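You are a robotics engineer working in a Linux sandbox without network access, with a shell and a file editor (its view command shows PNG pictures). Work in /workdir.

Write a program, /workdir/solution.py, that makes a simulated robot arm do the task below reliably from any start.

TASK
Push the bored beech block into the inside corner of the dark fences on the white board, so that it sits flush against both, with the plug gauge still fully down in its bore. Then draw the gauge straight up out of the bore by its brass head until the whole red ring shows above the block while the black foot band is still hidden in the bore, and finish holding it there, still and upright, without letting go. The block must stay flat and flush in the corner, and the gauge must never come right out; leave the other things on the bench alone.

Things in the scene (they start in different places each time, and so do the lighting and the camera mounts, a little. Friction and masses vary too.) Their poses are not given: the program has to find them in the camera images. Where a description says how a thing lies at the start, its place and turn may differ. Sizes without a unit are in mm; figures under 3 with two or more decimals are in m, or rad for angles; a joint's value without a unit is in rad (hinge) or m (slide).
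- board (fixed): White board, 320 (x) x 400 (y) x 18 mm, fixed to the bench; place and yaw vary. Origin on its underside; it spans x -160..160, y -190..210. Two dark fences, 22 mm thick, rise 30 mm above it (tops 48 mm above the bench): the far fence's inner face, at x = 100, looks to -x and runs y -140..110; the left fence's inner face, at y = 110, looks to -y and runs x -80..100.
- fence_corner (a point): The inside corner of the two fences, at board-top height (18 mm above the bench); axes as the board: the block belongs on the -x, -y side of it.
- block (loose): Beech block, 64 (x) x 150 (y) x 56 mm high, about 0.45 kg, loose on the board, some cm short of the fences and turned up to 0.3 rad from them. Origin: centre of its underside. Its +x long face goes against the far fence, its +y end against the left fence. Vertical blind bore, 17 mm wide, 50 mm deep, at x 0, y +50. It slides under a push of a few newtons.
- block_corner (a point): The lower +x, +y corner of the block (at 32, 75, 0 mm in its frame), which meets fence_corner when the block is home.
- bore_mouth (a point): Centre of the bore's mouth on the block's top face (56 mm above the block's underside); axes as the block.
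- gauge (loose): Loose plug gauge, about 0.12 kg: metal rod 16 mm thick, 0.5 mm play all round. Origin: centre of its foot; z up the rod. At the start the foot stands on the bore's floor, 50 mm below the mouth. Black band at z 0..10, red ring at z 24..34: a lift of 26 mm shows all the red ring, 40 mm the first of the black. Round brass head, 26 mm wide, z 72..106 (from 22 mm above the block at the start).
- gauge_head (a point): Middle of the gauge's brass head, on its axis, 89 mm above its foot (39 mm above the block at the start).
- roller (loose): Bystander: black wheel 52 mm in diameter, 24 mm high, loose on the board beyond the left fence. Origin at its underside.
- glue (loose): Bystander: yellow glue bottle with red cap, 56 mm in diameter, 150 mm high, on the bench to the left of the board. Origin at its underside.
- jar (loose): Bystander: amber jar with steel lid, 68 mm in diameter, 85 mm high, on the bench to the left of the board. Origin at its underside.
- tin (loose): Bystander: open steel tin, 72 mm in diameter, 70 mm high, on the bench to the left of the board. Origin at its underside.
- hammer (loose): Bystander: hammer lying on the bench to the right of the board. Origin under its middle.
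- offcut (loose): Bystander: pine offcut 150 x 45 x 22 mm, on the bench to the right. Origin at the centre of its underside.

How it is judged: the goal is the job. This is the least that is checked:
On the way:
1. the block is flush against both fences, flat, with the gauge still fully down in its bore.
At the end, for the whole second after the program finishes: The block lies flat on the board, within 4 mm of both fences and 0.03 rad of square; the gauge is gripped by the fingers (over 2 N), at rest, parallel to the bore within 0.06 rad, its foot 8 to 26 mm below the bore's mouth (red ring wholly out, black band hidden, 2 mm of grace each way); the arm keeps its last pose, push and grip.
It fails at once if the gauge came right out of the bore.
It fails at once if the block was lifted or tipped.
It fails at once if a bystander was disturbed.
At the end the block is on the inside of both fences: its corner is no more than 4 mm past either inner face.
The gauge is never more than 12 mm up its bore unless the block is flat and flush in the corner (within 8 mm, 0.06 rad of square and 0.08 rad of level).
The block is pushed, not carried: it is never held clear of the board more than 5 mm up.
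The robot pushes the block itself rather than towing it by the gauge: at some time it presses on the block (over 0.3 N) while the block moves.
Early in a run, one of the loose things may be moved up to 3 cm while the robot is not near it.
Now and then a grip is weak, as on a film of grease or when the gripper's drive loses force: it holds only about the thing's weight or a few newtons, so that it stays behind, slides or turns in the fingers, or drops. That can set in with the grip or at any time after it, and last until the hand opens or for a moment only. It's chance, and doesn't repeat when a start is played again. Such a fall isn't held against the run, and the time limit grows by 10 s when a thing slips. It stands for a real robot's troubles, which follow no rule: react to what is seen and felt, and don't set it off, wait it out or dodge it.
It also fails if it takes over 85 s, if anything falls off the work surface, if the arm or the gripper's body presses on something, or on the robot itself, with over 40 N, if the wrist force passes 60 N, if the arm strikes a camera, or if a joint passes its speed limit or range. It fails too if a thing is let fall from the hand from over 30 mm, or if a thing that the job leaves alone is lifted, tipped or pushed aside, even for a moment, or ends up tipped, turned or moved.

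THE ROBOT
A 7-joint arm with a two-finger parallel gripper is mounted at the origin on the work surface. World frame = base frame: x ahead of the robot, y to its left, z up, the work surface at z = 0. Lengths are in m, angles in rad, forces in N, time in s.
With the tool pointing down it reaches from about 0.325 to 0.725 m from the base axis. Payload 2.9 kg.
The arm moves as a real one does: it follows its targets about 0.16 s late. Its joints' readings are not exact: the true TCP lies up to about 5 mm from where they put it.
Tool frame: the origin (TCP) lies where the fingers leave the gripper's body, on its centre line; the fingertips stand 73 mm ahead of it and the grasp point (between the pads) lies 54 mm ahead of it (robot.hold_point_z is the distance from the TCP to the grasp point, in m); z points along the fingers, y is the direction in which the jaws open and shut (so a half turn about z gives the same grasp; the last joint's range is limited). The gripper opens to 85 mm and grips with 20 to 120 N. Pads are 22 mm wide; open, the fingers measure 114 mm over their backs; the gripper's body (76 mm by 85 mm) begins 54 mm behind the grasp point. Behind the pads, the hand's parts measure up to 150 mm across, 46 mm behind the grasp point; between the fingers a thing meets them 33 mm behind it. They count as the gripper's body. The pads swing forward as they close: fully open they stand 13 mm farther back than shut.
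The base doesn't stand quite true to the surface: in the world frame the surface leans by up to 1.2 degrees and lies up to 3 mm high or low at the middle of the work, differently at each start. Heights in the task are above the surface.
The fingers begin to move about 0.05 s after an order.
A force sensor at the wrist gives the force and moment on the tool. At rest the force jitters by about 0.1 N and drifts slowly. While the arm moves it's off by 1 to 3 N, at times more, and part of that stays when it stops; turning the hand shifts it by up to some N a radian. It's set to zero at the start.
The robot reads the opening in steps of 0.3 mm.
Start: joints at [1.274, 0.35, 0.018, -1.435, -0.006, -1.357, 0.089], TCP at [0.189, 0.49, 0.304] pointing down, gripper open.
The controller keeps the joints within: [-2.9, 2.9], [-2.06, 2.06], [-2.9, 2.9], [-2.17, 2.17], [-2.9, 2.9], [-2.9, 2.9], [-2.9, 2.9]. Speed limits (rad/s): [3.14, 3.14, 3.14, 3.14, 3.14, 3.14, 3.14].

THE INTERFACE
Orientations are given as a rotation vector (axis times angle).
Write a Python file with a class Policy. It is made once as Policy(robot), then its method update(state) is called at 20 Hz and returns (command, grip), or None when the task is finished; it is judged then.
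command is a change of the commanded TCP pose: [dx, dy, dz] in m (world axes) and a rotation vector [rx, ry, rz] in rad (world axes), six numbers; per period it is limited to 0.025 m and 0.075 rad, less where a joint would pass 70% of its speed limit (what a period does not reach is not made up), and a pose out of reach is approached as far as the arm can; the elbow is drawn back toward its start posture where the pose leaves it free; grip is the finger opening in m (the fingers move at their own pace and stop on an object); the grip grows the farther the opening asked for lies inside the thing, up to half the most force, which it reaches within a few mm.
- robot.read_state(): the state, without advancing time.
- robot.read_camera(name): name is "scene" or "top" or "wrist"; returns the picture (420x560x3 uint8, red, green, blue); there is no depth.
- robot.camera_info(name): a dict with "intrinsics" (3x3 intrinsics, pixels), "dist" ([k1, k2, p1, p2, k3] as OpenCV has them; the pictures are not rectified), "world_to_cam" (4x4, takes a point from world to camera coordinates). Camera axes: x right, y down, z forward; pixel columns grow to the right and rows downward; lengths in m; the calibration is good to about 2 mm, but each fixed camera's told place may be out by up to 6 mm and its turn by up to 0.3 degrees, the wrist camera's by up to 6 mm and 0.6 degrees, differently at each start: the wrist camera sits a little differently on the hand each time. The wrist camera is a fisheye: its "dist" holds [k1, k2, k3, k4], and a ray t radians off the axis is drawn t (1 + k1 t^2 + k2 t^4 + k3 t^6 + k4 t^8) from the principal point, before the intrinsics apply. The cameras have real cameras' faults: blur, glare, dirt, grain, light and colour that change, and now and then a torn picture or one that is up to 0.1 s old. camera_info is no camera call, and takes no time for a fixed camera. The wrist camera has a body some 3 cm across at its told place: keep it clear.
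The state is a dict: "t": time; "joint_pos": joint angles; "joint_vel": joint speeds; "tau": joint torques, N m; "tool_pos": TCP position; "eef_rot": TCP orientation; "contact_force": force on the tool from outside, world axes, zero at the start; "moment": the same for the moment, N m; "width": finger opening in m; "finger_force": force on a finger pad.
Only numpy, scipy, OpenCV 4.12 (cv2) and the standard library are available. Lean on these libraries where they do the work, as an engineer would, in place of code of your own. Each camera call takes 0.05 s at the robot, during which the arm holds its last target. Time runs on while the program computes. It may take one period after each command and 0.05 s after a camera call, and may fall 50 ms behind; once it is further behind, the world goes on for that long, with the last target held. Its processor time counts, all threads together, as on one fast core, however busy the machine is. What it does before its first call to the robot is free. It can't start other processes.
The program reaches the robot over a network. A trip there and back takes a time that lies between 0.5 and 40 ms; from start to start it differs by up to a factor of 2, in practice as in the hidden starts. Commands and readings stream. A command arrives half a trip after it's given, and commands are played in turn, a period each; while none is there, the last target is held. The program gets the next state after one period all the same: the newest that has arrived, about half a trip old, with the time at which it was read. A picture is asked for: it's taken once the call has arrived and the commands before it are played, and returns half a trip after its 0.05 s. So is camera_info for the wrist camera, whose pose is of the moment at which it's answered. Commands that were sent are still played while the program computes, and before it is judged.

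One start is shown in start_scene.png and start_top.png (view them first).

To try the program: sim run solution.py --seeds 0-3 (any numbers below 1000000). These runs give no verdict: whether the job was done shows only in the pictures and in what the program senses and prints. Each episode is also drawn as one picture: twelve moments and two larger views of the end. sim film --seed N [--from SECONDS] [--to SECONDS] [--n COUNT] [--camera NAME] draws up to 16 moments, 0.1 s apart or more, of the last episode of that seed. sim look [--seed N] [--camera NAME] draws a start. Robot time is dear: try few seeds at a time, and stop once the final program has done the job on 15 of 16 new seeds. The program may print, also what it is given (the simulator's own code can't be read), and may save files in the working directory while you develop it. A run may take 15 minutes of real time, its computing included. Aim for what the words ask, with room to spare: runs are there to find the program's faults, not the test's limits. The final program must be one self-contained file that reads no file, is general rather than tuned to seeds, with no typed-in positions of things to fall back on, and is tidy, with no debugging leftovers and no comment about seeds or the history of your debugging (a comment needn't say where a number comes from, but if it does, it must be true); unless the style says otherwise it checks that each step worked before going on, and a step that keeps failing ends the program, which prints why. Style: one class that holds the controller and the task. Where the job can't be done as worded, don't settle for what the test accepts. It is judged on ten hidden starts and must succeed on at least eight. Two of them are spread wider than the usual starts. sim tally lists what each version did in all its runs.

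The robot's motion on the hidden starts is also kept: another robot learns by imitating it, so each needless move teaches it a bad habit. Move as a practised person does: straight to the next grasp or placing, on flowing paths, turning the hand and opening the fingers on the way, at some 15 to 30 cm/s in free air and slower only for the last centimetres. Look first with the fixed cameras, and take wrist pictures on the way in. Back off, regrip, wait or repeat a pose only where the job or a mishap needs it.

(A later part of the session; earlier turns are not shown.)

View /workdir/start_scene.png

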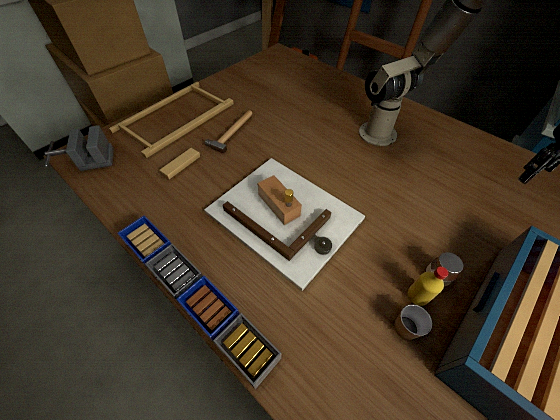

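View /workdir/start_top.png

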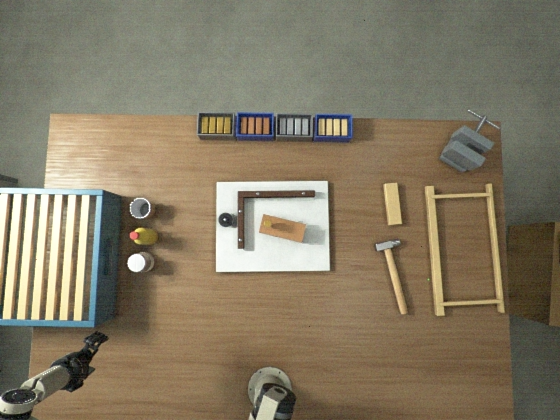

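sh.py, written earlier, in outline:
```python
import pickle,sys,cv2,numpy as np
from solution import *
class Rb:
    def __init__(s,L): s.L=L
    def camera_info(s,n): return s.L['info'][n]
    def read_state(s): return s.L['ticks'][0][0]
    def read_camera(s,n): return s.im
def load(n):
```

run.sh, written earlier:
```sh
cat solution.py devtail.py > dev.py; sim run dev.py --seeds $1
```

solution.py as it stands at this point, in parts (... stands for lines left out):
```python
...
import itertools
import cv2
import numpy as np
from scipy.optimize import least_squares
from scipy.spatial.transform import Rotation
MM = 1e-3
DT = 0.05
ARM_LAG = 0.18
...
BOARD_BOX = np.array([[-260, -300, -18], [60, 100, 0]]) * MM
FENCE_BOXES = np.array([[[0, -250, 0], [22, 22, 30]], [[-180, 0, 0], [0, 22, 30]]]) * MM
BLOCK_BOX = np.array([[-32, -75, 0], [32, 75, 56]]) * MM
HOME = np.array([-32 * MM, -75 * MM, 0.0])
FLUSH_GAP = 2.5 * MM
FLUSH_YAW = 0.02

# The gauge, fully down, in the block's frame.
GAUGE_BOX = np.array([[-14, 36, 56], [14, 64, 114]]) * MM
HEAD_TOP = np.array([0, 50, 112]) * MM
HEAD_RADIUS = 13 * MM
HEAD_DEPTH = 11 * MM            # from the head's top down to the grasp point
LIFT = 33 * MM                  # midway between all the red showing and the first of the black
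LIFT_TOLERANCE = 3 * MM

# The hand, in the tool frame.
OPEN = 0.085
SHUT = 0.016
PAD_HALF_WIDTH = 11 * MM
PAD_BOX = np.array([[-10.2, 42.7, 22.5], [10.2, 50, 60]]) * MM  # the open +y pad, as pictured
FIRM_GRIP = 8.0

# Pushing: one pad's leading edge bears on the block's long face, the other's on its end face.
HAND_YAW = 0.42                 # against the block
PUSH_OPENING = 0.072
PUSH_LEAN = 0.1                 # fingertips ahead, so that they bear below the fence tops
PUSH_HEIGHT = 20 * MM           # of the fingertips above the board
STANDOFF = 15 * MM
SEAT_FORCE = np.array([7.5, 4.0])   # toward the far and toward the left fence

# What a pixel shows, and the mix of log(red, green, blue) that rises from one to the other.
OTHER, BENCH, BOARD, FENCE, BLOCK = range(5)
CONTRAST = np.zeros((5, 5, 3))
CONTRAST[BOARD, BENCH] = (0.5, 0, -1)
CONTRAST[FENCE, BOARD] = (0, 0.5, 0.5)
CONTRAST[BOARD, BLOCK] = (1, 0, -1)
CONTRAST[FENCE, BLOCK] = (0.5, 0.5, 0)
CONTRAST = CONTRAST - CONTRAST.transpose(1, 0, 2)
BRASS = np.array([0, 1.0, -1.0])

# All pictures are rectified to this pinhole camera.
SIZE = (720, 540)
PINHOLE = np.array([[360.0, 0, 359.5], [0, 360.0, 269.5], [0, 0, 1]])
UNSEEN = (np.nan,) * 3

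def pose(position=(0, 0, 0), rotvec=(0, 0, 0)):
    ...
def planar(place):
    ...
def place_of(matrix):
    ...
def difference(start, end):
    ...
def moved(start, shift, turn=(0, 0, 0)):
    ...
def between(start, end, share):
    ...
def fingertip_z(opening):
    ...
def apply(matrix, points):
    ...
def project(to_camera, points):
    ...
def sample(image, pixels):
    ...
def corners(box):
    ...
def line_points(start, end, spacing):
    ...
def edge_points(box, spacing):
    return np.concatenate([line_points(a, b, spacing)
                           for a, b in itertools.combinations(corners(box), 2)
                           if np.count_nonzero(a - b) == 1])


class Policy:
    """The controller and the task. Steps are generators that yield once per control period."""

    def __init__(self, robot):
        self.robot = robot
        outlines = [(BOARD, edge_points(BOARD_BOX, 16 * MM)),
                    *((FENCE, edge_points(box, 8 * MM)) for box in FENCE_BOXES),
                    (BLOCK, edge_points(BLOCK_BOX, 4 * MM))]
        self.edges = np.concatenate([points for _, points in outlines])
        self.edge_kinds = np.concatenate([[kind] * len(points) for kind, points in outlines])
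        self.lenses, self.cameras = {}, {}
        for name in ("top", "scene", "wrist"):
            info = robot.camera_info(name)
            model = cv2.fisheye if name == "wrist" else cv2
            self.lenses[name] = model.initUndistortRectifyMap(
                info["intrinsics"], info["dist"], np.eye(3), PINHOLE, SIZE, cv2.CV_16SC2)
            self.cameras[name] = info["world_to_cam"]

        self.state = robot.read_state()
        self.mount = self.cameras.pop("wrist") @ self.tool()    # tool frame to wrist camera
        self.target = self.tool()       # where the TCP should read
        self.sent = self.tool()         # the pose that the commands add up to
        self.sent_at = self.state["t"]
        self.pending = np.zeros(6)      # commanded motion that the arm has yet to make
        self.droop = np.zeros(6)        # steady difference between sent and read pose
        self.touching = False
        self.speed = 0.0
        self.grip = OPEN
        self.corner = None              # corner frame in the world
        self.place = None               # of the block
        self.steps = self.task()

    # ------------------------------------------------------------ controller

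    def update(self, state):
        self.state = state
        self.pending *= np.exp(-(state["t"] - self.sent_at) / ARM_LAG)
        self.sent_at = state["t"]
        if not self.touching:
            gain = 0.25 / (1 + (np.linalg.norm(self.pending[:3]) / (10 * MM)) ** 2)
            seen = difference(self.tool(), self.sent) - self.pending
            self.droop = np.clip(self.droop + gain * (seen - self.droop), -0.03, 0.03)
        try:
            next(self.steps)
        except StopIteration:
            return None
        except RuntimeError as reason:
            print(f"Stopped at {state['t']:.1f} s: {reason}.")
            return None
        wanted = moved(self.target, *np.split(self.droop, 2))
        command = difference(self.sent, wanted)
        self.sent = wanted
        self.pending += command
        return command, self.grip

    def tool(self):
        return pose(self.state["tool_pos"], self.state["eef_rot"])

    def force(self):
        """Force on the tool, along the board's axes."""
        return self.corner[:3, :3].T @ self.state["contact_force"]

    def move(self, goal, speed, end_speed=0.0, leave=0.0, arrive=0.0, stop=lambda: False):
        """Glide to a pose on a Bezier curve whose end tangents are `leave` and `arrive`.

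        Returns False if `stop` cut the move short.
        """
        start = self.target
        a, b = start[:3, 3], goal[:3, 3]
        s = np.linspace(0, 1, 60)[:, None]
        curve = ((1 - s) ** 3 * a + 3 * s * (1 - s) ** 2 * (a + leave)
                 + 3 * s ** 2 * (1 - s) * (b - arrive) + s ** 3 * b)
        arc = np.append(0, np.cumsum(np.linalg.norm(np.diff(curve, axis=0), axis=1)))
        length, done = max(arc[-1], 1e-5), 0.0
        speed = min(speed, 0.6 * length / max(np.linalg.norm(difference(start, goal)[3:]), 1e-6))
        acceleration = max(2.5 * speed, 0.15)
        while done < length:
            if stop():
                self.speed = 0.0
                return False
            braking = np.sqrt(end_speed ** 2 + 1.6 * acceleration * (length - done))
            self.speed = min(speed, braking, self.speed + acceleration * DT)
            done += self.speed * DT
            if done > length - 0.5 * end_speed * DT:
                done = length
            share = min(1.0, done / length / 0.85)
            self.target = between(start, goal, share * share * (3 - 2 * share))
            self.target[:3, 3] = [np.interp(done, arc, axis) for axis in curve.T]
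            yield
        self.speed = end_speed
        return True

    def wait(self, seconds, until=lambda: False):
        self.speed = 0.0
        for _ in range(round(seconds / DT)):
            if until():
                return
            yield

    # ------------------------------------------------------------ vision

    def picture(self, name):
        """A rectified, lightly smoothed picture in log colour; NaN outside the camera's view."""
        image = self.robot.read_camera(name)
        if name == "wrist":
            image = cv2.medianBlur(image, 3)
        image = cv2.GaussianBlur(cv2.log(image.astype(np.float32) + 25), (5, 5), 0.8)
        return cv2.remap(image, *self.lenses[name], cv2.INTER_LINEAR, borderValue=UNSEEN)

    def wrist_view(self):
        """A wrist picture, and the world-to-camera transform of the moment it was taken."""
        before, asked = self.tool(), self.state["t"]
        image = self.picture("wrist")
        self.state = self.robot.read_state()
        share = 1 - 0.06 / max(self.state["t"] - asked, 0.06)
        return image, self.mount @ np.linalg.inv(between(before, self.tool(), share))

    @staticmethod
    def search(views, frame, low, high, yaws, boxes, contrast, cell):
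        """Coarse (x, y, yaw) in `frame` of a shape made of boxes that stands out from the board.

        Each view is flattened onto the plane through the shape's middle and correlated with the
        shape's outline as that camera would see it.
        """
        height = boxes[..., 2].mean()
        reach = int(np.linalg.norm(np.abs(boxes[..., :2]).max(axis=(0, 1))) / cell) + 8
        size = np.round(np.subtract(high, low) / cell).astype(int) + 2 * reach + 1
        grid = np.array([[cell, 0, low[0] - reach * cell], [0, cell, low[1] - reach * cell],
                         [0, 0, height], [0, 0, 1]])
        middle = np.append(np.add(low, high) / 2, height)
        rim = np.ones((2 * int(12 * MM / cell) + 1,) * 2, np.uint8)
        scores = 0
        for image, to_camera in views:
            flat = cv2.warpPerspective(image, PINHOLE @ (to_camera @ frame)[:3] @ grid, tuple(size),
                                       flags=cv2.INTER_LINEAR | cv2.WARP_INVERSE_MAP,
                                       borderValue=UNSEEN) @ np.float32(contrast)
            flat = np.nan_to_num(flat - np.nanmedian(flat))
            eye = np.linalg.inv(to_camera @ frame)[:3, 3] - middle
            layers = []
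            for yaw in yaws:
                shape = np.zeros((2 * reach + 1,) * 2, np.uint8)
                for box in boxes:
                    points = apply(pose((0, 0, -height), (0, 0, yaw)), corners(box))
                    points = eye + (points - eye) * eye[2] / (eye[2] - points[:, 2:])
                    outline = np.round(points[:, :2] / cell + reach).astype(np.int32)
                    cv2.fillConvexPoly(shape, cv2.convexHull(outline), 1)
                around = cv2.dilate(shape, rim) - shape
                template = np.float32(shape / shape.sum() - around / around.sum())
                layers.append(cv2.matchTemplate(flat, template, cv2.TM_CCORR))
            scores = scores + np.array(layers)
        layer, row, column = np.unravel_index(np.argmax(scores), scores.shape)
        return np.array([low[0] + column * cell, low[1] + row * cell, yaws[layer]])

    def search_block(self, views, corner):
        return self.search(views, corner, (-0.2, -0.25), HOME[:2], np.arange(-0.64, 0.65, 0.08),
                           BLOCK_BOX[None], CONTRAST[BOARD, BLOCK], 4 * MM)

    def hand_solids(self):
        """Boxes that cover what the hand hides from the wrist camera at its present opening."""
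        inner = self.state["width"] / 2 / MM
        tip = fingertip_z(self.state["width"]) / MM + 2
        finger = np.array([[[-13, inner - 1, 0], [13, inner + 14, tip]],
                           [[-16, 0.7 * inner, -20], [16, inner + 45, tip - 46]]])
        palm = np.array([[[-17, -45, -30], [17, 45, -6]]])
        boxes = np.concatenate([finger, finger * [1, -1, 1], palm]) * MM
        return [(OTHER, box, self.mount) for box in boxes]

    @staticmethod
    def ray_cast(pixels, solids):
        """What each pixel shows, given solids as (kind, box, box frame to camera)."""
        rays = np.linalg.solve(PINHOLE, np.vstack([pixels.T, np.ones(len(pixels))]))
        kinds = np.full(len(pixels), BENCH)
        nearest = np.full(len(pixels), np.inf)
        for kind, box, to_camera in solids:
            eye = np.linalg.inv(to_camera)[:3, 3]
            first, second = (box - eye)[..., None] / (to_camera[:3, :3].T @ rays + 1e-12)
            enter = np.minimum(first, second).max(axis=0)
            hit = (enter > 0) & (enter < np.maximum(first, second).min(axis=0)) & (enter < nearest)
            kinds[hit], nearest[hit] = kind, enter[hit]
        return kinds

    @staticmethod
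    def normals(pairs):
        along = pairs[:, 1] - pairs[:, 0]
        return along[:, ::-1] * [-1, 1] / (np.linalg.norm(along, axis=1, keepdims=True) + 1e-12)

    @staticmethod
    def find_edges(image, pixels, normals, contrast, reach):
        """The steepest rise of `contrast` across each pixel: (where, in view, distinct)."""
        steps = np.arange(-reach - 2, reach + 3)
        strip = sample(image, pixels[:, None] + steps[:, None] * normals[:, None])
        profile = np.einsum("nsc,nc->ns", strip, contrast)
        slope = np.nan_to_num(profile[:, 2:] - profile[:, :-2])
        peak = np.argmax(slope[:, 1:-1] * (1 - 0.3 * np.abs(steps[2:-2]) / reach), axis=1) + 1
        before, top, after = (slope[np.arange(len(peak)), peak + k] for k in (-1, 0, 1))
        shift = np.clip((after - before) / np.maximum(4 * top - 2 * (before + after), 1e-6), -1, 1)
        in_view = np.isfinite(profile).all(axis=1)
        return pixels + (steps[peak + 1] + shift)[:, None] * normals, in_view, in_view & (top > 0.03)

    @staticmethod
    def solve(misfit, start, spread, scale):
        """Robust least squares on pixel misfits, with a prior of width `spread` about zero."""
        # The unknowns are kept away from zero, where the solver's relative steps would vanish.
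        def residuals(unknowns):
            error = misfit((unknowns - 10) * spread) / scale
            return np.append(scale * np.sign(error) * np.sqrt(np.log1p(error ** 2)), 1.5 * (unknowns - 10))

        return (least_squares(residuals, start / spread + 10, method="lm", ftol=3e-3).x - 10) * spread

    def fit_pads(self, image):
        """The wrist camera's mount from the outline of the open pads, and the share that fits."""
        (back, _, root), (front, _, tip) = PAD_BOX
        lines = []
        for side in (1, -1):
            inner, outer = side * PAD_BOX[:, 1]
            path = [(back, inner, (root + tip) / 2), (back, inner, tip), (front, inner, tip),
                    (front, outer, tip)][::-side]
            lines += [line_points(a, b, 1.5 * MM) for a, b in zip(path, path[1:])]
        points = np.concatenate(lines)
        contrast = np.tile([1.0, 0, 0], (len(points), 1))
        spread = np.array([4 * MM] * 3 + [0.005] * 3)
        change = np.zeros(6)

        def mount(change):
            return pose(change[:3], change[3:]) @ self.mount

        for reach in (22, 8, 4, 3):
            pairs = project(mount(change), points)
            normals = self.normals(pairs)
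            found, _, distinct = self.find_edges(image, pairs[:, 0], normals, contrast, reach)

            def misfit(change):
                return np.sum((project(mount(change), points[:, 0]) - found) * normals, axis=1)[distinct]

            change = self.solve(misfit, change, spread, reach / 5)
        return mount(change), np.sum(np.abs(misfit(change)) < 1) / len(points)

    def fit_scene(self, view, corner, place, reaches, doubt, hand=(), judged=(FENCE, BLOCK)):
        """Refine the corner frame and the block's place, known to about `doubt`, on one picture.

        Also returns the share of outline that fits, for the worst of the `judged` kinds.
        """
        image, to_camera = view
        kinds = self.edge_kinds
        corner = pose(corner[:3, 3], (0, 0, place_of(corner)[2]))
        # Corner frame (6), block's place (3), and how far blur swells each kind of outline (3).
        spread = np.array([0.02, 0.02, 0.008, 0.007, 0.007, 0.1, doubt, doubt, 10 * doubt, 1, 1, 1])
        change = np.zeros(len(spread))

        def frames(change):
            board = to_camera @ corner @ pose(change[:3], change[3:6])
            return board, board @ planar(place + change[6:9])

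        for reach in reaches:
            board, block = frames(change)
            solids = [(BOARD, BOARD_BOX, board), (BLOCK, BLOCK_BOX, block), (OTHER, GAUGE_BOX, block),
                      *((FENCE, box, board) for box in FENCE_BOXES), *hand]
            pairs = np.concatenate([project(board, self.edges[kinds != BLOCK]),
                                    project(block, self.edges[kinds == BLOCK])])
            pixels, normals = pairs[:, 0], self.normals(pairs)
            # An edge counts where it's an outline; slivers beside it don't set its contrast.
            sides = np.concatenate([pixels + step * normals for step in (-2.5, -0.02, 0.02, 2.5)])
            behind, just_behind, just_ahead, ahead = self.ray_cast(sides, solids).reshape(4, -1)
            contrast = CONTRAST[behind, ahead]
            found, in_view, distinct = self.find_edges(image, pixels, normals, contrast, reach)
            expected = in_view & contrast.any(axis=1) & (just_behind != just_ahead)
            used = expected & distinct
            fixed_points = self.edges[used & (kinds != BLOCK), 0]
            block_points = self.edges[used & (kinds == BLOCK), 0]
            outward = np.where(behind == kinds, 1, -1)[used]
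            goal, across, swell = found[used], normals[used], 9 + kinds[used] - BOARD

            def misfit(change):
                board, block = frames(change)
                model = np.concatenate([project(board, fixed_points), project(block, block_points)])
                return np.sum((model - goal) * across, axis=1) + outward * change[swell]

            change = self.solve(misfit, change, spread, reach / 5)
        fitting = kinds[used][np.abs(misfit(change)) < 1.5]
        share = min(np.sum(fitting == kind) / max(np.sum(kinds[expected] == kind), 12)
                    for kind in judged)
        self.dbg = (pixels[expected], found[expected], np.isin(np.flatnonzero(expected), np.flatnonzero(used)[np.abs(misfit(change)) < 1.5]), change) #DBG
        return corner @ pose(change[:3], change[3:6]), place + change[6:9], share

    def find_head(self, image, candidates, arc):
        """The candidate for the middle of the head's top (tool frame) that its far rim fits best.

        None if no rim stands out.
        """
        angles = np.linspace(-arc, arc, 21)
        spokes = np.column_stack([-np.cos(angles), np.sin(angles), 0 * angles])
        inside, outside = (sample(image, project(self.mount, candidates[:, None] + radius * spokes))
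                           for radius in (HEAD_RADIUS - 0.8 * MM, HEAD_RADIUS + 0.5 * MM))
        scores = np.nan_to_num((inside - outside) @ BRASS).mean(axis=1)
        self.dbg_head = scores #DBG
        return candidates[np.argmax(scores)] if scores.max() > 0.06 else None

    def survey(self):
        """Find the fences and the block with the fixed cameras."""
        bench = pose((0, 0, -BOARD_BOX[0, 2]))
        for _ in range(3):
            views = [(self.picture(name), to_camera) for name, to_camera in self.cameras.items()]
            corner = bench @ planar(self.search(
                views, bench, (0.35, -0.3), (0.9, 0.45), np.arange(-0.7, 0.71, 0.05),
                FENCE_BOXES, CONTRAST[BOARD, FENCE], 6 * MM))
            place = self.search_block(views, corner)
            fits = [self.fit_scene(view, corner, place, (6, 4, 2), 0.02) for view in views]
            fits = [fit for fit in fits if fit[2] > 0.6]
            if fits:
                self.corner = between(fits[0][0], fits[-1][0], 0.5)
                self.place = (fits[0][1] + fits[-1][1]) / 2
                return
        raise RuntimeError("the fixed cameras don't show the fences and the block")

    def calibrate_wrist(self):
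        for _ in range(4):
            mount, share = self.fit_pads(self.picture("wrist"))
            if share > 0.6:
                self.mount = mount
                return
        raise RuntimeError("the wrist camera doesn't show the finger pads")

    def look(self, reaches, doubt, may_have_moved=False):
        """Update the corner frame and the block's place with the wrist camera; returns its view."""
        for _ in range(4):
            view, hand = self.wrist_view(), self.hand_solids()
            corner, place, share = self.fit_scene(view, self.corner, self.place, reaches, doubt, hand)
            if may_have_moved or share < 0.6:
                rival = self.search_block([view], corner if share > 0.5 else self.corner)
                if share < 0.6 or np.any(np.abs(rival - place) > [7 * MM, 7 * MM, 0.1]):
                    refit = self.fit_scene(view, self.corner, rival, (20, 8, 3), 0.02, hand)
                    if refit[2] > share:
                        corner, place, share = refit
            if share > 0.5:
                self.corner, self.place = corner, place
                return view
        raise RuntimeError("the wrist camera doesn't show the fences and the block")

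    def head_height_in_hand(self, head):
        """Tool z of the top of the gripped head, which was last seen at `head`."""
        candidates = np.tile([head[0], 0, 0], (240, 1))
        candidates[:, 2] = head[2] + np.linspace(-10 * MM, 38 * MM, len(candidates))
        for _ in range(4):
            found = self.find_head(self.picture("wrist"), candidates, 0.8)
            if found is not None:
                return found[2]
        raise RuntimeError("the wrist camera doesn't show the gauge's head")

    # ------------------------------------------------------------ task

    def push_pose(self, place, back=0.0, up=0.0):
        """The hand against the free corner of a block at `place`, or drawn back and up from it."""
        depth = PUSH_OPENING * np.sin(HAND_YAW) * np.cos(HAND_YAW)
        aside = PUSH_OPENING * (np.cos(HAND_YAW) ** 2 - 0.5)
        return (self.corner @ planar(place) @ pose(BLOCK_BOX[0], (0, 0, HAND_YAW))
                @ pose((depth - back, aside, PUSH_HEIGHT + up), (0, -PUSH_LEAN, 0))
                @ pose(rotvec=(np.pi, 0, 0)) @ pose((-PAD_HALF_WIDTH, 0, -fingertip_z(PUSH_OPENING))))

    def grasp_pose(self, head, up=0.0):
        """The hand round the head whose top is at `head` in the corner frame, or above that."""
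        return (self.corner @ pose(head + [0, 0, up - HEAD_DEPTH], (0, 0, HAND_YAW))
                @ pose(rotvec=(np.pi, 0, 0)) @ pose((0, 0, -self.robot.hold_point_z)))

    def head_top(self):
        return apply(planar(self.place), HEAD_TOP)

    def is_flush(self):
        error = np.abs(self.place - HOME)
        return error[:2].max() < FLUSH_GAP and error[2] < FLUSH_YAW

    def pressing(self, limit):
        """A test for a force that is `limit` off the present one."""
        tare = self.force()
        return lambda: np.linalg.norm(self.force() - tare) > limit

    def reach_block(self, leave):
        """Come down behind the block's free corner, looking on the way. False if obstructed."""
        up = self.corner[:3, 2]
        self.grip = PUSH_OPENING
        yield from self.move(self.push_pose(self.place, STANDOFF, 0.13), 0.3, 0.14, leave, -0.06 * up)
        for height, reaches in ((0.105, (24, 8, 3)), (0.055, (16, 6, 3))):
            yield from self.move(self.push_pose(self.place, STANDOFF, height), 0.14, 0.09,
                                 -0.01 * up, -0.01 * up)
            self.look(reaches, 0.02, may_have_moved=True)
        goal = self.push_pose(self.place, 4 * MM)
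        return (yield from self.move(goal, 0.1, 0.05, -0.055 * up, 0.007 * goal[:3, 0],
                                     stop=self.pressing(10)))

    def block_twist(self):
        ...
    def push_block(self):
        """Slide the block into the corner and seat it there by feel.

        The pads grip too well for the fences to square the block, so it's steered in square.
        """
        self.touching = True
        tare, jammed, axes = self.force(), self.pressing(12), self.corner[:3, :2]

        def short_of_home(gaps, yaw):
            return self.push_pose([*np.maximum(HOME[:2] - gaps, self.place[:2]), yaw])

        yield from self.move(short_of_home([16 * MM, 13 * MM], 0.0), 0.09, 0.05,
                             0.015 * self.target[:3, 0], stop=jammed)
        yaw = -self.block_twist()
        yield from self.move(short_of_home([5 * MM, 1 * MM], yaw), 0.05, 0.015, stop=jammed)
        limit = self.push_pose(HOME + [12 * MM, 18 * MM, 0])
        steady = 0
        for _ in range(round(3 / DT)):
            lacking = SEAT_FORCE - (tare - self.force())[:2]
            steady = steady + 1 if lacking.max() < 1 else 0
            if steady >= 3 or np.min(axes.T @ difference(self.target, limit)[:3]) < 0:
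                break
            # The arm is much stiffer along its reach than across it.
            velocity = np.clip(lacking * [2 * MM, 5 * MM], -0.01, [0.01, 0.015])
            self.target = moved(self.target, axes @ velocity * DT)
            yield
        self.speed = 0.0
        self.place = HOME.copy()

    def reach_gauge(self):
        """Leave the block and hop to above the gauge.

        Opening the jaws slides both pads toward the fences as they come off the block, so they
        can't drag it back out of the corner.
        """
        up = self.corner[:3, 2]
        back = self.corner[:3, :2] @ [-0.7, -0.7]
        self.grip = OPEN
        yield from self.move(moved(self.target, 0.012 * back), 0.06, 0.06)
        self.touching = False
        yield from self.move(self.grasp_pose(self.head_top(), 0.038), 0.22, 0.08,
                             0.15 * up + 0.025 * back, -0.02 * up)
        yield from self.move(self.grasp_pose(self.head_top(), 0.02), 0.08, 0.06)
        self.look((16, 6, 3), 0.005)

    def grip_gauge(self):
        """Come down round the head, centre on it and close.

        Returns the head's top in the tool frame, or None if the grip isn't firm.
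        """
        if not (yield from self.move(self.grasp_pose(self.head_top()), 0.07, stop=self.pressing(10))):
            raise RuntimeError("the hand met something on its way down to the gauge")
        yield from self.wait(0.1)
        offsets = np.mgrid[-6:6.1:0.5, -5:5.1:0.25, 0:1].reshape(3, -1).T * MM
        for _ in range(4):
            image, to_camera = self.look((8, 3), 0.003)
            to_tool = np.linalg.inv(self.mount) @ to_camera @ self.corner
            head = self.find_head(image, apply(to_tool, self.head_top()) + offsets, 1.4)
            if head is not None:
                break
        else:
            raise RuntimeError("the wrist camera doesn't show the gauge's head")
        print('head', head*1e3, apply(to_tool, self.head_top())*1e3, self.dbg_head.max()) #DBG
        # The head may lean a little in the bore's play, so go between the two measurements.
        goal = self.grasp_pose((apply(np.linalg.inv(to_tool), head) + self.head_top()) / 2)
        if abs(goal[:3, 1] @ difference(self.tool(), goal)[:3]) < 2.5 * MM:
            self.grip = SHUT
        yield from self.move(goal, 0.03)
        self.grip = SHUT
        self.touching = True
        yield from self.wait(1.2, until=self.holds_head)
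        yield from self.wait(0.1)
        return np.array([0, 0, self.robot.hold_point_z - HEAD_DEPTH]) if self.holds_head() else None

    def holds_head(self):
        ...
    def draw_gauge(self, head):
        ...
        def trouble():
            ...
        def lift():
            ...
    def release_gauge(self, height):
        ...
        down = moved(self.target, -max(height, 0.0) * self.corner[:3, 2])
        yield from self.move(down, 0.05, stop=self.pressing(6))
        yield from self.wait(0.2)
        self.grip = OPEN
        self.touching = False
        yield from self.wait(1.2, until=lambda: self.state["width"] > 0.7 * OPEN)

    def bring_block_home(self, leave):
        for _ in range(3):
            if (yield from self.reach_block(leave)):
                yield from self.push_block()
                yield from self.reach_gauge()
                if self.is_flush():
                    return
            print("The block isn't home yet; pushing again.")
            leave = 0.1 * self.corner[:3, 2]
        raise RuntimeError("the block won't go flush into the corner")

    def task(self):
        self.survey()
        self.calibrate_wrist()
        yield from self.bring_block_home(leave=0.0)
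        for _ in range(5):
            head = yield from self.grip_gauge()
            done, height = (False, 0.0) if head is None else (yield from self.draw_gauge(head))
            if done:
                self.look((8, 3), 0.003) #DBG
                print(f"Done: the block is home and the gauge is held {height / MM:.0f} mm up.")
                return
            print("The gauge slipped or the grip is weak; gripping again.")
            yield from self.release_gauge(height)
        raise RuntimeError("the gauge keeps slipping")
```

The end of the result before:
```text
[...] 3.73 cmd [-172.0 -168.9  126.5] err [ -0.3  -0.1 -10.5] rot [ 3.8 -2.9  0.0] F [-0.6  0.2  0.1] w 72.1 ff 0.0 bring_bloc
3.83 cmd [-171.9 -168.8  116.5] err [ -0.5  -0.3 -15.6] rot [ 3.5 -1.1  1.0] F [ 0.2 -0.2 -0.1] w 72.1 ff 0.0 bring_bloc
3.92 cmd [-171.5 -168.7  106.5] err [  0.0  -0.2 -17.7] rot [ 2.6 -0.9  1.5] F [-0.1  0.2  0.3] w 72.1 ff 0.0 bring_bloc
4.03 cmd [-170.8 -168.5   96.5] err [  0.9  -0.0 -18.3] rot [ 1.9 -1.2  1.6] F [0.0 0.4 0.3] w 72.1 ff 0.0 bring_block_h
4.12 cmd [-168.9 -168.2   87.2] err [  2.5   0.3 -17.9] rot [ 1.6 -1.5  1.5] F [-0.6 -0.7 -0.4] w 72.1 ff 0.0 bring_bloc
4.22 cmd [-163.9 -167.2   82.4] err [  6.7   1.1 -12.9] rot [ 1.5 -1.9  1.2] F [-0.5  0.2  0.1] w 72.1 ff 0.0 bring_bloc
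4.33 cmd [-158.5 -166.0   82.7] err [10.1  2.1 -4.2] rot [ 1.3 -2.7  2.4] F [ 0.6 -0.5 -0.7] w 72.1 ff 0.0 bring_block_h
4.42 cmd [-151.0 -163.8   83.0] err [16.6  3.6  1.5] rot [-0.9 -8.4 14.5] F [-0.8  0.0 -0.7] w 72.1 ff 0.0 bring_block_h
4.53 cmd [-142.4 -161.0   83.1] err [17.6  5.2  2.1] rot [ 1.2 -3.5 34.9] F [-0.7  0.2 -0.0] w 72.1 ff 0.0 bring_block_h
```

```bash
cd /workdir; python3 - <<'E'
import pickle,numpy as np
np.set_printoptions(precision=2,suppress=True,linewidth=200)
for n in (483321,489595,483524):
    L=pickle.load(open(f'd/r_{n}.pkl','rb'))
    for k in L['ticks'][::10]:
        s=k[0];print(n,'%.1f'%s['t'],'r %.3f z %.3f'%(np.hypot(*s['tool_pos'][:2]),s['tool_pos'][2]),s['joint_pos'])
E
```

```text
483321 0.0 r 0.525 z 0.303 [ 1.27  0.35  0.02 -1.43 -0.   -1.36  0.09]
483321 0.9 r 0.483 z 0.304 [ 1.26  0.26 -0.03 -1.56  0.   -1.32  0.06]
483321 1.4 r 0.380 z 0.298 [ 1.19  0.03 -0.18 -1.84 -0.01 -1.24  0.17]
483321 1.9 r 0.313 z 0.288 [ 1.05 -0.14 -0.34 -2.02 -0.09 -1.2   0.38]
483321 2.4 r 0.309 z 0.270 [ 0.87 -0.14 -0.6  -2.05 -0.12 -1.13  0.3 ]
483321 2.9 r 0.364 z 0.239 [ 0.51  0.16 -0.79 -1.93  0.16 -1.01 -0.34]
483321 3.5 r 0.376 z 0.176 [ 0.35  0.29 -0.69 -1.99  0.27 -0.84 -0.47]
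483321 4.1 r 0.377 z 0.120 [ 0.26  0.39 -0.61 -2.05  0.38 -0.7  -0.56]
483321 4.6 r 0.396 z 0.096 [ 0.2   0.46 -0.55 -2.02  0.42 -0.66 -0.61]
483321 5.1 r 0.438 z 0.097 [ 0.14  0.5  -0.45 -1.92  0.39 -0.7  -0.69]
483321 5.7 r 0.470 z 0.097 [ 0.1   0.53 -0.37 -1.84  0.34 -0.73 -0.65]
483321 6.2 r 0.479 z 0.095 [ 0.08  0.54 -0.32 -1.83  0.29 -0.73 -0.58]
483321 6.7 r 0.483 z 0.095 [ 0.05  0.53 -0.28 -1.82  0.25 -0.73 -0.55]
483321 7.2 r 0.483 z 0.097 [ 0.03  0.51 -0.25 -1.84  0.23 -0.72 -0.54]
483321 7.8 r 0.472 z 0.163 [ 0.03  0.4  -0.25 -1.79  0.15 -0.9  -0.46]
483321 8.2 r 0.507 z 0.223 [ 0.11  0.41 -0.18 -1.6   0.07 -1.14 -0.25]
483321 8.8 r 0.524 z 0.186 [ 0.13  0.48 -0.14 -1.59  0.06 -1.07 -0.2 ]
483321 9.4 r 0.522 z 0.171 [ 0.12  0.48 -0.12 -1.62  0.05 -1.04 -0.19]
483321 9.9 r 0.523 z 0.171 [ 0.11  0.48 -0.1  -1.62  0.04 -1.04 -0.18]
483321 10.4 r 0.522 z 0.183 [ 0.1   0.46 -0.09 -1.61  0.03 -1.07 -0.17]
483321 10.9 r 0.523 z 0.204 [ 0.09  0.44 -0.07 -1.59  0.02 -1.11 -0.17]
489595 0.0 r 0.526 z 0.301 [ 1.27  0.35  0.02 -1.43 -0.01 -1.36  0.09]
489595 0.9 r 0.498 z 0.302 [ 1.24  0.29 -0.02 -1.52  0.   -1.33  0.06]
489595 1.4 r 0.439 z 0.294 [ 1.16  0.17 -0.16 -1.7   0.01 -1.24  0.22]
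489595 1.9 r 0.406 z 0.281 [ 1.04  0.11 -0.3  -1.82 -0.02 -1.15  0.48]
489595 2.4 r 0.409 z 0.262 [ 0.83  0.14 -0.39 -1.85  0.01 -1.06  0.41]
489595 2.9 r 0.422 z 0.201 [ 0.65  0.24 -0.37 -1.91  0.07 -0.9   0.22]
489595 3.5 r 0.423 z 0.139 [ 0.61  0.34 -0.33 -1.98  0.12 -0.73  0.18]
489595 4.0 r 0.432 z 0.100 [ 0.56  0.43 -0.29 -1.99  0.15 -0.65  0.14]
489595 4.5 r 0.474 z 0.101 [ 0.51  0.48 -0.22 -1.88  0.13 -0.69  0.08]
489595 5.0 r 0.516 z 0.102 [ 0.46  0.54 -0.15 -1.77  0.1  -0.74  0.02]
489595 5.5 r 0.542 z 0.101 [ 0.46  0.58 -0.13 -1.7   0.08 -0.77  0.08]
489595 6.0 r 0.547 z 0.101 [ 0.46  0.58 -0.11 -1.68  0.06 -0.78  0.11]
489595 6.5 r 0.548 z 0.100 [ 0.44  0.59 -0.1  -1.68  0.06 -0.78  0.1 ]
489595 7.0 r 0.538 z 0.113 [ 0.43  0.55 -0.09 -1.71  0.05 -0.79  0.1 ]
489595 7.5 r 0.553 z 0.207 [ 0.43  0.48 -0.06 -1.52  0.02 -1.1   0.13]
489595 8.0 r 0.622 z 0.220 [ 0.45  0.62  0.02 -1.24 -0.02 -1.27  0.22]
489595 8.6 r 0.624 z 0.181 [ 0.46  0.66  0.03 -1.28 -0.02 -1.2   0.23]
489595 9.2 r 0.623 z 0.172 [ 0.46  0.67  0.04 -1.29 -0.03 -1.18  0.24]
489595 9.7 r 0.624 z 0.173 [ 0.45  0.67  0.04 -1.29 -0.04 -1.18  0.24]
489595 10.2 r 0.624 z 0.190 [ 0.45  0.65  0.05 -1.27 -0.04 -1.22  0.25]
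489595 10.7 r 0.624 z 0.207 [ 0.44  0.64  0.06 -1.25 -0.04 -1.25  0.25]
483524 0.0 r 0.526 z 0.301 [ 1.28  0.35  0.02 -1.43 -0.01 -1.36  0.09]
483524 0.9 r 0.492 z 0.303 [ 1.23  0.28 -0.02 -1.53  0.   -1.33  0.02]
483524 1.4 r 0.424 z 0.300 [ 1.09  0.14 -0.16 -1.72  0.02 -1.26 -0.12]
483524 1.9 r 0.399 z 0.294 [ 0.87  0.09 -0.31 -1.79  0.03 -1.21 -0.24]
483524 2.4 r 0.426 z 0.284 [ 0.57  0.18 -0.41 -1.73  0.11 -1.17 -0.43]
483524 2.9 r 0.501 z 0.270 [ 0.19  0.37 -0.39 -1.54  0.21 -1.18 -0.68]
483524 3.4 r 0.581 z 0.234 [-0.11  0.56 -0.28 -1.35  0.23 -1.19 -0.85]
483524 4.0 r 0.586 z 0.163 [-0.15  0.62 -0.2  -1.43  0.22 -1.05 -0.85]
483524 4.5 r 0.587 z 0.119 [-0.18  0.67 -0.16 -1.47  0.2  -0.95 -0.85]
483524 5.0 r 0.603 z 0.102 [-0.18  0.71 -0.12 -1.45  0.18 -0.93 -0.76]
483524 5.5 r 0.619 z 0.102 [-0.11  0.73 -0.12 -1.4   0.15 -0.94 -0.54]
483524 6.1 r 0.635 z 0.103 [-0.05  0.76 -0.09 -1.35  0.12 -0.96 -0.42]
483524 6.6 r 0.645 z 0.103 [-0.06  0.77 -0.06 -1.32  0.1  -0.97 -0.36]
483524 7.1 r 0.648 z 0.103 [-0.07  0.77 -0.04 -1.31  0.07 -0.98 -0.33]
483524 7.7 r 0.650 z 0.101 [-0.08  0.77 -0.02 -1.31  0.06 -0.97 -0.33]
483524 8.2 r 0.638 z 0.158 [-0.1   0.69 -0.   -1.29  0.03 -1.1  -0.32]
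483524 8.7 r 0.672 z 0.232 [-0.03  0.74  0.07 -1.   -0.04 -1.4  -0.21]
483524 9.3 r 0.694 z 0.196 [ 0.01  0.82  0.09 -0.95 -0.06 -1.38 -0.15]
483524 9.8 r 0.690 z 0.174 [ 0.    0.82  0.1  -1.   -0.06 -1.32 -0.16]
483524 10.3 r 0.691 z 0.174 [ 0.    0.83  0.1  -1.   -0.07 -1.33 -0.15]
483524 10.9 r 0.691 z 0.179 [ 0.    0.83  0.11 -0.99 -0.08 -1.34 -0.15]
483524 11.4 r 0.692 z 0.205 [-0.    0.81  0.12 -0.95 -0.09 -1.39 -0.14]
483524 11.9 r 0.692 z 0.208 [-0.01  0.8   0.13 -0.95 -0.09 -1.4  -0.14]
```

```bash
cd /workdir; python3 - <<'E'
s=open('solution.py').read()
def rep(a,b):
    global s
    assert a in s,a
    s=s.replace(a,b)
rep("CONTRAST[FENCE, BOARD] = (0, 0.5, 0.5)","CONTRAST[FENCE, BOARD] = (-1, 0.3, 1.2)")
rep("BRASS = np","DARK = np.array([0, -0.5, -0.5])\nBRASS = np")
rep("FENCE_BOXES, CONTRAST[BOARD, FENCE]","FENCE_BOXES, DARK")
rep("self.droop = np.clip(self.droop + gain * (seen - self.droop), -0.03, 0.03)","self.droop += gain * (seen - self.droop)")
rep("""            if stop():
                self.speed = 0.0
""","""            if stop():
                self.target = moved(self.target, difference(self.target, self.tool())[:3])
                self.speed = 0.0
""")
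rep("Returns False if `stop` cut the move short.","If `stop` cuts the move short, the arm stays where it has got to and False is returned.")
rep("scores.max() > 0.06","scores.max() > 0.035")
rep("PUSH_LEAN = 0.1                 # fingertips ahead, so that they bear below the fence tops","PUSH_LEAN = 0.1                 # fingertips ahead, so that they bear below the fence tops")
rep("SEAT_FORCE = np.array([7.5, 4.0])   # toward the far and toward the left fence","SEAT_FORCE = np.array([7.5, 3.5])   # held on the far and on the left fence\nFENCE_FRICTION = 0.4")
rep("(0, -PUSH_LEAN, 0)","(0, -self.lean, 0)")
rep("        self.steps = self.task()","        self.lean = PUSH_LEAN\n        self.steps = self.task()")
rep("LIFT_TOLERANCE = 3 * MM","LIFT_TOLERANCE = 3 * MM\nMAX_SLIP = 10 * MM              # more than this isn't made up by lifting farther")
a=s.index("    def look(");b=s.index("    def head_height_in_hand")
s=s[:a]+'''    def look(self, reaches, doubt, may_have_moved=False):
        """Update the corner frame and the block's place with the wrist camera; returns its view."""
        for _ in range(5):
            view, hand = self.wrist_view(), self.hand_solids()
            corner, place, share = self.fit_scene(view, self.corner, self.place, reaches, doubt, hand)
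            if may_have_moved:
                rival = self.search_block([view], self.corner)
                if share < 0.6 or np.any(np.abs(rival - place) > [10 * MM, 10 * MM, 0.1]):
                    refit = self.fit_scene(view, self.corner, rival, (20, 8, 3), 0.02, hand)
                    if refit[2] > share:
                        corner, place, share = refit
            if share > 0.45:
                self.corner, self.place = corner, place
                return view
        raise RuntimeError("the wrist camera doesn't show the fences and the block")

'''+s[b:]
a=s.index("    def head_height_in_hand");b=s.index("    # ------------------------------------------------------------ task")
s=s[:a]+'''    def head_depth_in_hand(self):
        """Tool z of the top of the gripped head."""
        nominal = self.robot.hold_point_z - HEAD_DEPTH
        candidates = np.outer(nominal + np.linspace(-10 * MM, 38 * MM, 240), [0, 0, 1])
        for _ in range(5):
            found = self.find_head(self.picture("wrist"), candidates, 0.8)
            if found is not None:
                return found[2]
        raise RuntimeError("the wrist camera doesn't show the gauge's head")

'''+s[b:]
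a=s.index("    def is_flush(");b=s.index("    def pressing(")
s=s[:a]+'''    def is_flush(self, leeway=1.0):
        return np.all(np.abs(self.place - HOME) < leeway * np.array([FLUSH_GAP, FLUSH_GAP, FLUSH_YAW]))

'''+s[b:]
rep("""        self.grip = PUSH_OPENING
""","""        self.grip = PUSH_OPENING
        # Leaning brings the wrist nearer the base, which the elbow doesn't allow close in.
        distance = np.linalg.norm((self.corner @ planar(self.place))[:2, 3])
        self.lean = np.interp(distance, [0.38, 0.42], [0.2 * PUSH_LEAN, PUSH_LEAN])
""")
a=s.index("        yaw = -self.block_twist()");b=s.index("    def reach_gauge")
s=s[:a]+'''        sliding = np.clip(np.linalg.norm((tare - self.force())[:2]), 1.2, 4)
        yaw = -self.block_twist()
        yield from self.move(short_of_home([5 * MM, 1 * MM], yaw), 0.05, 0.015, stop=jammed)

        limit = self.push_pose(HOME + [12 * MM, 18 * MM, 0])
        met = np.array([False, False])
        while np.min(axes.T @ difference(self.target, limit)[:3]) > 0:
            pushing = (tare - self.force())[:2]
            met |= pushing > sliding + FENCE_FRICTION * pushing[::-1] + [3.5, 1.6]
            if met.all():
                break
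            holding = np.clip((SEAT_FORCE - pushing) * 2 * MM, -0.01, 0.005)
            self.target = moved(self.target, axes @ np.where(met, holding, [0.01, 0.015]) * DT)
            yield
        self.speed = 0.0
        self.place = HOME.copy()

'''+s[b:]
rep("0.15 * up + 0.025 * back","0.13 * up + 0.025 * back")
rep("self.look((16, 6, 3), 0.005)","self.look((16, 6, 3), 0.005, may_have_moved=True)")
s=s[:s.index("    def grip_gauge")]+'''    def bring_block_home(self, leave):
        for _ in range(3):
            if (yield from self.reach_block(leave)):
                yield from self.push_block()
                yield from self.reach_gauge()
                if self.is_flush():
                    return
            print("The block isn't home yet; pushing again.")
            leave = 0.1 * self.corner[:3, 2]
        raise RuntimeError("the block won't go flush into the corner")

    def grip_gauge(self):
        """Come down round the head, centre on it and close. Returns whether the grip is firm."""
        if not (yield from self.move(self.grasp_pose(self.head_top()), 0.07, stop=self.pressing(10))):
            raise RuntimeError("the hand met something on its way down to the gauge")
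        yield from self.wait(0.1)
        image, to_camera = self.look((10, 3), 0.003)
        to_tool = np.linalg.inv(self.mount) @ to_camera @ self.corner
        axis = self.head_top()
        offsets = np.mgrid[-4:4.1:0.5, -3:3.1:0.25, 0:1].reshape(3, -1).T * MM
        head = self.find_head(image, apply(to_tool, axis) + offsets, 1.4)
        print('head', head*1e3, apply(to_tool, self.head_top())*1e3, self.dbg_head.max()) #DBG
        if head is not None:    # it may lean in the bore's play, so go halfway to it
            axis = (axis + apply(np.linalg.inv(to_tool), head)) / 2
        goal = self.grasp_pose(axis)
        if abs(goal[:3, 1] @ difference(self.tool(), goal)[:3]) < 2.5 * MM:
            self.grip = SHUT    # so small a correction is over before the pads touch
        yield from self.move(goal, 0.03)
        self.grip = SHUT
        self.touching = True
        yield from self.wait(0.9, until=self.holds_head)
        yield from self.wait(0.1)
        return self.holds_head()

    def head_between_pads(self):
        return abs(self.state["width"] - 2 * HEAD_RADIUS) < 5 * MM

    def holds_head(self):
        return self.head_between_pads() and self.state["finger_force"] > FIRM_GRIP

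    def draw_gauge(self):
        """Lift the gripped gauge and see that it stays there. Returns (success, its lift)."""
        up = self.corner[:3, 2]
        depth = self.head_depth_in_hand()
        start, tare = self.tool(), self.force()

        def trouble():
            binding = tare[2] - self.force()[2] > 15
            return binding or not self.holds_head()

        def slip():
            return self.head_depth_in_hand() - depth if self.head_between_pads() else np.inf

        def lift(slipped):
            return max(up @ difference(start, self.tool())[:3] - slipped, 0.0)

        height = 0.0
        for _ in range(3):
            if abs(height - LIFT) > LIFT_TOLERANCE:
                yield from self.move(moved(self.target, (LIFT - height) * up), 0.05, stop=trouble)
                yield from self.wait(0.3, until=trouble)
            slipped = slip()
            height = lift(slipped)
            print('slip', slipped*1e3, height*1e3, self.dbg_head.max(), self.force()-tare) #DBG
            if trouble() or abs(slipped) > MAX_SLIP:
                break
            if abs(height - LIFT) <= LIFT_TOLERANCE:
                self.look((8, 3), 0.003)
                yield from self.wait(0.15)
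                if abs(slip() - slipped) < 0.5 * MM and not trouble():
                    return True, height
        return False, height

    def release_gauge(self, height):
        """Let the gauge, lifted by `height`, back down its bore and open the hand."""
        if height > 2 * MM:
            down = moved(self.target, -height * self.corner[:3, 2])
            yield from self.move(down, 0.05, stop=self.pressing(6))
            yield from self.wait(0.2)
        self.grip = OPEN
        yield from self.wait(1.2, until=lambda: self.state["width"] > 0.7 * OPEN)
        self.touching = False

    def task(self):
        self.survey()
        self.calibrate_wrist()
        x, y, _ = self.target[:3, 3]
        yield from self.bring_block_home(leave=0.3 * np.array([y, -x, 0]))     # round the base
        for _ in range(6):
            held, height = False, 0.0
            if (yield from self.grip_gauge()):
                held, height = yield from self.draw_gauge()
            # So close up, the hand hides much of the block and its place is less sure.
            flush = self.is_flush(leeway=1.3)
            if held and flush:
                print(f"Done: the block is home and the gauge is held {height / MM:.0f} mm up.")
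                return
            print("The grip didn't hold; gripping again." if flush else "The block has shifted.")
            yield from self.release_gauge(height)
            if not flush:
                yield from self.bring_block_home(leave=0.15 * self.corner[:3, 2])
        raise RuntimeError("the gauge can't be held at the mark")
'''
open('solution.py','w').write(s)
E
cat > mv.py <<'E'
# offline: pretend the block was moved after the fixed cameras looked
from sh import *
import glob
cv2.setNumThreads(1);rng=np.random.default_rng(0);bad=0;N=0;E=[]
for fn in sorted(glob.glob('d/r_*.pkl'))[-22:]:
    n=fn[4:-4]
    if len(n)<3: continue
    L,r,p=load(n);f=L['fits'][2];nm,im,st=L['pics'][f['pic']];r.im=im;p.state=st;I=p.picture(nm)
    p.wrist_view=lambda:(I,f['cam'])
    for a in np.arange(8)*np.pi/4:
      for d in (.012,.03):
        p.corner=f['corner'];p.place=f['res'][1]+[d*np.cos(a),d*np.sin(a),rng.uniform(-.2,.2)*(d>.02)];N+=1
        try: p.look((24,8,3),.02,True);e=np.abs(p.place-f['res'][1])*1e3
        except RuntimeError: e=np.ones(3)*999
        if e[:2].max()>3 or e[2]>20: bad+=1;print(n,a,d,e)
print(bad,N)
E
OMP_NUM_THREADS=1 python3 mv.py; sh run.sh 0,2,14,16,17,18 | grep -v "t=0.0"
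```

```text
474411 0.7853981633974483 0.03 [ 2.5 12.9  0.2]
474411 1.5707963267948966 0.03 [ 2.5 12.9  0.3]
474433 1.5707963267948966 0.03 [ 4.0 16.2  2.2]
483321 0.7853981633974483 0.03 [ 3.3 15.2  0.4]
483321 1.5707963267948966 0.03 [ 3.3 15.3  0.4]
489849 0.7853981633974483 0.03 [ 2.4 18.2  2.3]
489849 1.5707963267948966 0.03 [ 3.2 25.1  2.7]
489849 4.71238898038469 0.03 [ 3.4 29.5  1.4]
489849 5.497787143782138 0.03 [ 2.7 23.3  1.7]
9 352
seed 0: ran (12.49 s, 0.27 s of it while the program computed)
  peaks (forces smoothed over 0.04 s; joint_speed as a share of its limit): {'wrist_N': 9.99, 'joint_speed': 0.34}
  printed:
    fit t=3.34 [678.52   5.27  22.82] [  13.66    4.68 -244.41] blk [-55.81 -50.52 129.73] share 0.80 cpu 23
    fit t=3.80 [678.86   4.37  21.57] [   9.07    0.77 -244.67] blk [-56.08 -50.59 131.94] share 0.83 cpu 26
    fit t=5.21 [679.6    5.82  22.18] [  11.21   -2.5  -249.38] blk [-22.93 -31.12  41.71] share 0.91 cpu 28
    twist 39.659106319726796 0.9054054054054054
    fit t=8.27 [677.37   4.8   24.32] [  14.51    2.37 -244.76] blk [ 0.57  1.03 13.27] share 0.92 cpu 22
    fit t=8.27 [677.44   4.79  24.63] [  13.93    2.7  -244.77] blk [  3.89   0.08 240.91] share 0.31 cpu 31
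    fit t=8.95 [677.72   4.82  23.35] [  13.53    3.06 -243.41] blk [ 0.75  1.09 13.45] share 0.88 cpu 13
    head [ 3.05  0.89 43.42] [ 1.55 -0.36 43.42] 0.22535771415347144
    slip 0.0 33.49879390004597 0.23865111668904623 [-1.59 -0.31 -0.33]
    fit t=10.97 [677.77   5.3   21.8 ] [  18.81    0.84 -243.96] blk [ 1.3  -0.07  4.49] share 0.80 cpu 10
    Done: the block is home and the gauge is held 33 mm up.
    log 536908
seed 2: ran (12.71 s, 0.29 s of it while the program computed)
  peaks (forces smoothed over 0.04 s; joint_speed as a share of its limit): {'wrist_N': 11.34, 'joint_speed': 0.43}
  printed:
    fit t=3.35 [617.35 -57.76  18.41] [  13.11   -5.01 -208.62] blk [ -65.16  -60.25 -249.87] share 0.92 cpu 26
    fit t=3.86 [616.7  -57.31  17.56] [   7.06   -2.58 -208.08] blk [ -64.82  -60.68 -249.56] share 0.87 cpu 19
    fit t=5.47 [616.69 -57.52  19.13] [  13.81   -8.86 -211.5 ] blk [-24.16 -19.56  62.12] share 1.00 cpu 30
    twist 58.65329437728422 1.0
    fit t=8.49 [615.25 -57.08  18.59] [   7.1    -1.51 -209.15] blk [0.26 0.96 1.28] share 0.92 cpu 25
    fit t=8.49 [615.25 -57.11  18.91] [   6.33   -0.69 -208.99] blk [  4.05  -1.04 237.15] share 0.27 cpu 34
    fit t=9.18 [615.48 -56.18  17.59] [   1.1    -2.8  -208.79] blk [0.56 0.   9.82] share 0.84 cpu 17
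    head [ 1.51  0.5  43.83] [ 1.01 -1.   43.83] 0.16582641147431873
    slip 0.20083682008367743 32.19801413260902 0.16014183135259719 [-1.5  -0.48 -5.41]
    fit t=11.20 [615.57 -56.25  16.45] [   7.46   -3.71 -208.59] blk [ 1.46 -0.78  2.76] share 0.89 cpu 17
    Done: the block is home and the gauge is held 32 mm up.
    log 536859
seed 14: ran (13.25 s, 0.28 s of it while the program computed)
  peaks (forces smoothed over 0.04 s; joint_speed as a share of its limit): {'wrist_N': 8.91, 'joint_speed': 0.36}
  printed:
    fit t=3.59 [624.01 -12.08  19.48] [ -4.48  -5.04 175.82] blk [-64.09 -70.23 117.81] share 0.69 cpu 22
    fit t=4.06 [624.84 -13.5   20.02] [ -1.13  -5.37 176.23] blk [-64.45 -69.05 118.93] share 0.63 cpu 24
    fit t=5.67 [628.32 -13.04  20.58] [ -2.22  -1.53 177.33] blk [-29.73 -23.21  86.7 ] share 1.00 cpu 35
    twist 81.73710055480495 1.0
    fit t=8.98 [622.07 -12.25  19.16] [ -4.89  -5.21 174.97] blk [ 0.26  0.36 -3.66] share 0.97 cpu 23
    fit t=8.98 [621.95 -12.22  18.98] [ -5.25  -5.19 175.42] blk [  1.55  -2.82 193.73] share 0.25 cpu 28
    fit t=9.71 [622.25 -12.54  19.92] [ -5.99  -4.78 173.6 ] blk [0.21 0.59 0.71] share 0.88 cpu 16
    head [ 1.78 -0.62 42.02] [ 1.28 -0.87 42.02] 0.21246074494861422
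    slip 0.0 34.32393574322297 0.2007886114574614 [-1.81  1.16 -3.7 ]
    fit t=11.73 [622.08 -12.08  18.62] [ -3.29  -6.43 175.07] blk [  0.09  -0.5  -11.95] share 0.95 cpu 15
    Done: the block is home and the gauge is held 34 mm up.
    log 536859
seed 16: ran (13.02 s, 0.28 s of it while the program computed)
  peaks (forces smoothed over 0.04 s; joint_speed as a share of its limit): {'wrist_N': 8.47, 'joint_speed': 0.33}
  printed:
    fit t=3.44 [662.16  32.96  22.  ] [ -5.09   1.69 -79.87] blk [-64.76 -98.98 193.87] share 0.88 cpu 23
    fit t=3.91 [661.74  32.75  22.05] [ -3.92  -1.63 -78.94] blk [-64.22 -98.7  195.39] share 1.00 cpu 19
    fit t=5.82 [660.87  33.96  22.36] [ -5.82  -3.27 -80.57] blk [-20.13 -26.47  71.82] share 1.00 cpu 25
    twist 72.71119216668059 1.0
    fit t=8.78 [659.57  33.72  21.63] [ -6.74  -2.69 -80.19] blk [-0.03  0.02 -2.18] share 0.97 cpu 20
    fit t=8.78 [659.56  33.72  21.41] [ -6.98  -2.34 -80.28] blk [ -1.43  -1.81 121.69] share 0.34 cpu 24
    fit t=9.49 [659.96  33.63  21.54] [ -9.07  -2.86 -79.81] blk [ 0.1   0.1  -0.46] share 0.97 cpu 11
    head [ 1.91  1.23 42.76] [ 0.91  1.23 42.76] 0.21743697211855934
    slip 0.20083682008368436 33.52259024566177 0.21066429501488096 [-1.26  0.85 -1.19]
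    fit t=11.52 [659.92  33.7   20.87] [ -7.58  -2.55 -79.36] blk [ 0.26 -0.36 -6.13] share 0.99 cpu 12
    Done: the block is home and the gauge is held 34 mm up.
    log 536938
seed 17: ran (12.9 s, 0.18 s of it while the program computed)
  peaks (forces smoothed over 0.04 s; joint_speed as a share of its limit): {'wrist_N': 9.38, 'joint_speed': 0.35}
  printed:
    fit t=3.36 [602.82 -13.74  19.18] [  3.94  -2.36 -69.68] blk [-81.22 -80.24  60.83] share 0.78 cpu 18
    fit t=3.83 [604.   -14.22  18.95] [  6.42   0.18 -74.3 ] blk [-81.96 -80.34  66.87] share 0.83 cpu 15
    fit t=5.68 [610.22 -11.62  19.72] [  12.77    0.11 -106.77] blk [-25.49 -26.84  77.68] share 0.97 cpu 36
    twist 45.952753475102654 0.971830985915493
    fit t=8.65 [600.74 -12.79  17.21] [ 12.88   2.48 -63.27] blk [  0.85  -0.89 -11.46] share 0.78 cpu 22
    fit t=8.65 [600.64 -12.75  17.4 ] [ 12.69   3.31 -62.83] blk [  4.87  -2.98 221.99] share 0.37 cpu 28
    fit t=9.36 [600.91 -13.92  20.29] [  4.8   -1.8  -71.27] blk [0.07 0.07 2.34] share 0.95 cpu 17
    head [ 0.44 -1.71 39.95] [-0.06 -2.96 39.95] 0.2190790403456915
    slip 0.0 34.53186880480366 0.2458291734967913 [-0.64  0.51 -0.38]
    fit t=11.38 [601.29 -13.63  18.97] [ 13.26  -2.48 -70.37] blk [-0.86 -1.05 -1.79] share 0.91 cpu 13
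    Done: the block is home and the gauge is held 35 mm up.
    log 539036
seed 18: ran (12.06 s, 0.35 s of it while the program computed)
  peaks (forces smoothed over 0.04 s; joint_speed as a share of its limit): {'wrist_N': 12.0, 'joint_speed': 0.44}
  printed:
    fit t=2.89 [669.95 159.57  20.23] [  -2.93   -9.89 -214.94] blk [-48.73 -70.39  42.83] share 0.41 cpu 25
    fit t=2.89 [670.92 159.54  21.97] [   0.23  -11.69 -214.63] blk [-49.63 -70.3   42.34] share 0.45 cpu 36
    fit t=3.37 [671.64 159.35  22.18] [  -0.34   -6.62 -219.03] blk [-50.15 -70.79  46.99] share 0.50 cpu 19
    fit t=3.37 [671.53 159.44  22.43] [  -0.16   -7.56 -218.76] blk [-50.02 -70.81  46.73] share 0.49 cpu 24
    fit t=4.98 [670.39 140.06  21.3 ] [   8.64    4.36 -226.6 ] blk [-23.71  -5.78  71.16] share 0.93 cpu 37
    twist 70.01856059498135 0.9333333333333333
    fit t=7.84 [668.03 159.76  23.13] [   2.28   -3.73 -214.82] blk [ 0.12 -0.02 -7.85] share 0.87 cpu 23
    fit t=7.84 [668.09 159.77  23.79] [  -0.38   -3.25 -214.49] blk [ -1.73  -1.66 117.58] share 0.35 cpu 28
    fit t=8.53 [668.43 159.63  23.12] [   0.97   -4.34 -214.16] blk [ 0.21  0.2  -0.76] share 0.97 cpu 12
    head [ 0.67  1.55 42.58] [ 1.17  1.05 42.58] 0.1642668360755557
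    slip 0.0 33.282736060137694 0.12203945432390485 [-0.57  0.31 -5.14]
    fit t=10.55 [668.52 159.82  21.63] [   6.36   -6.69 -214.06] blk [ -0.34  -1.22 -12.81] share 1.00 cpu 18
    Done: the block is home and the gauge is held 33 mm up.
    log 538996
seed 0 drawn, picture: /workdir/pics/film_44_0.png
seed 2 drawn, picture: /workdir/pics/film_44_2.png
seed 14 drawn, picture: /workdir/pics/film_44_14.png
seed 16 drawn, picture: /workdir/pics/film_44_16.png
seed 17 drawn, picture: /workdir/pics/film_44_17.png
seed 18 drawn, picture: /workdir/pics/film_44_18.png
6 run
```

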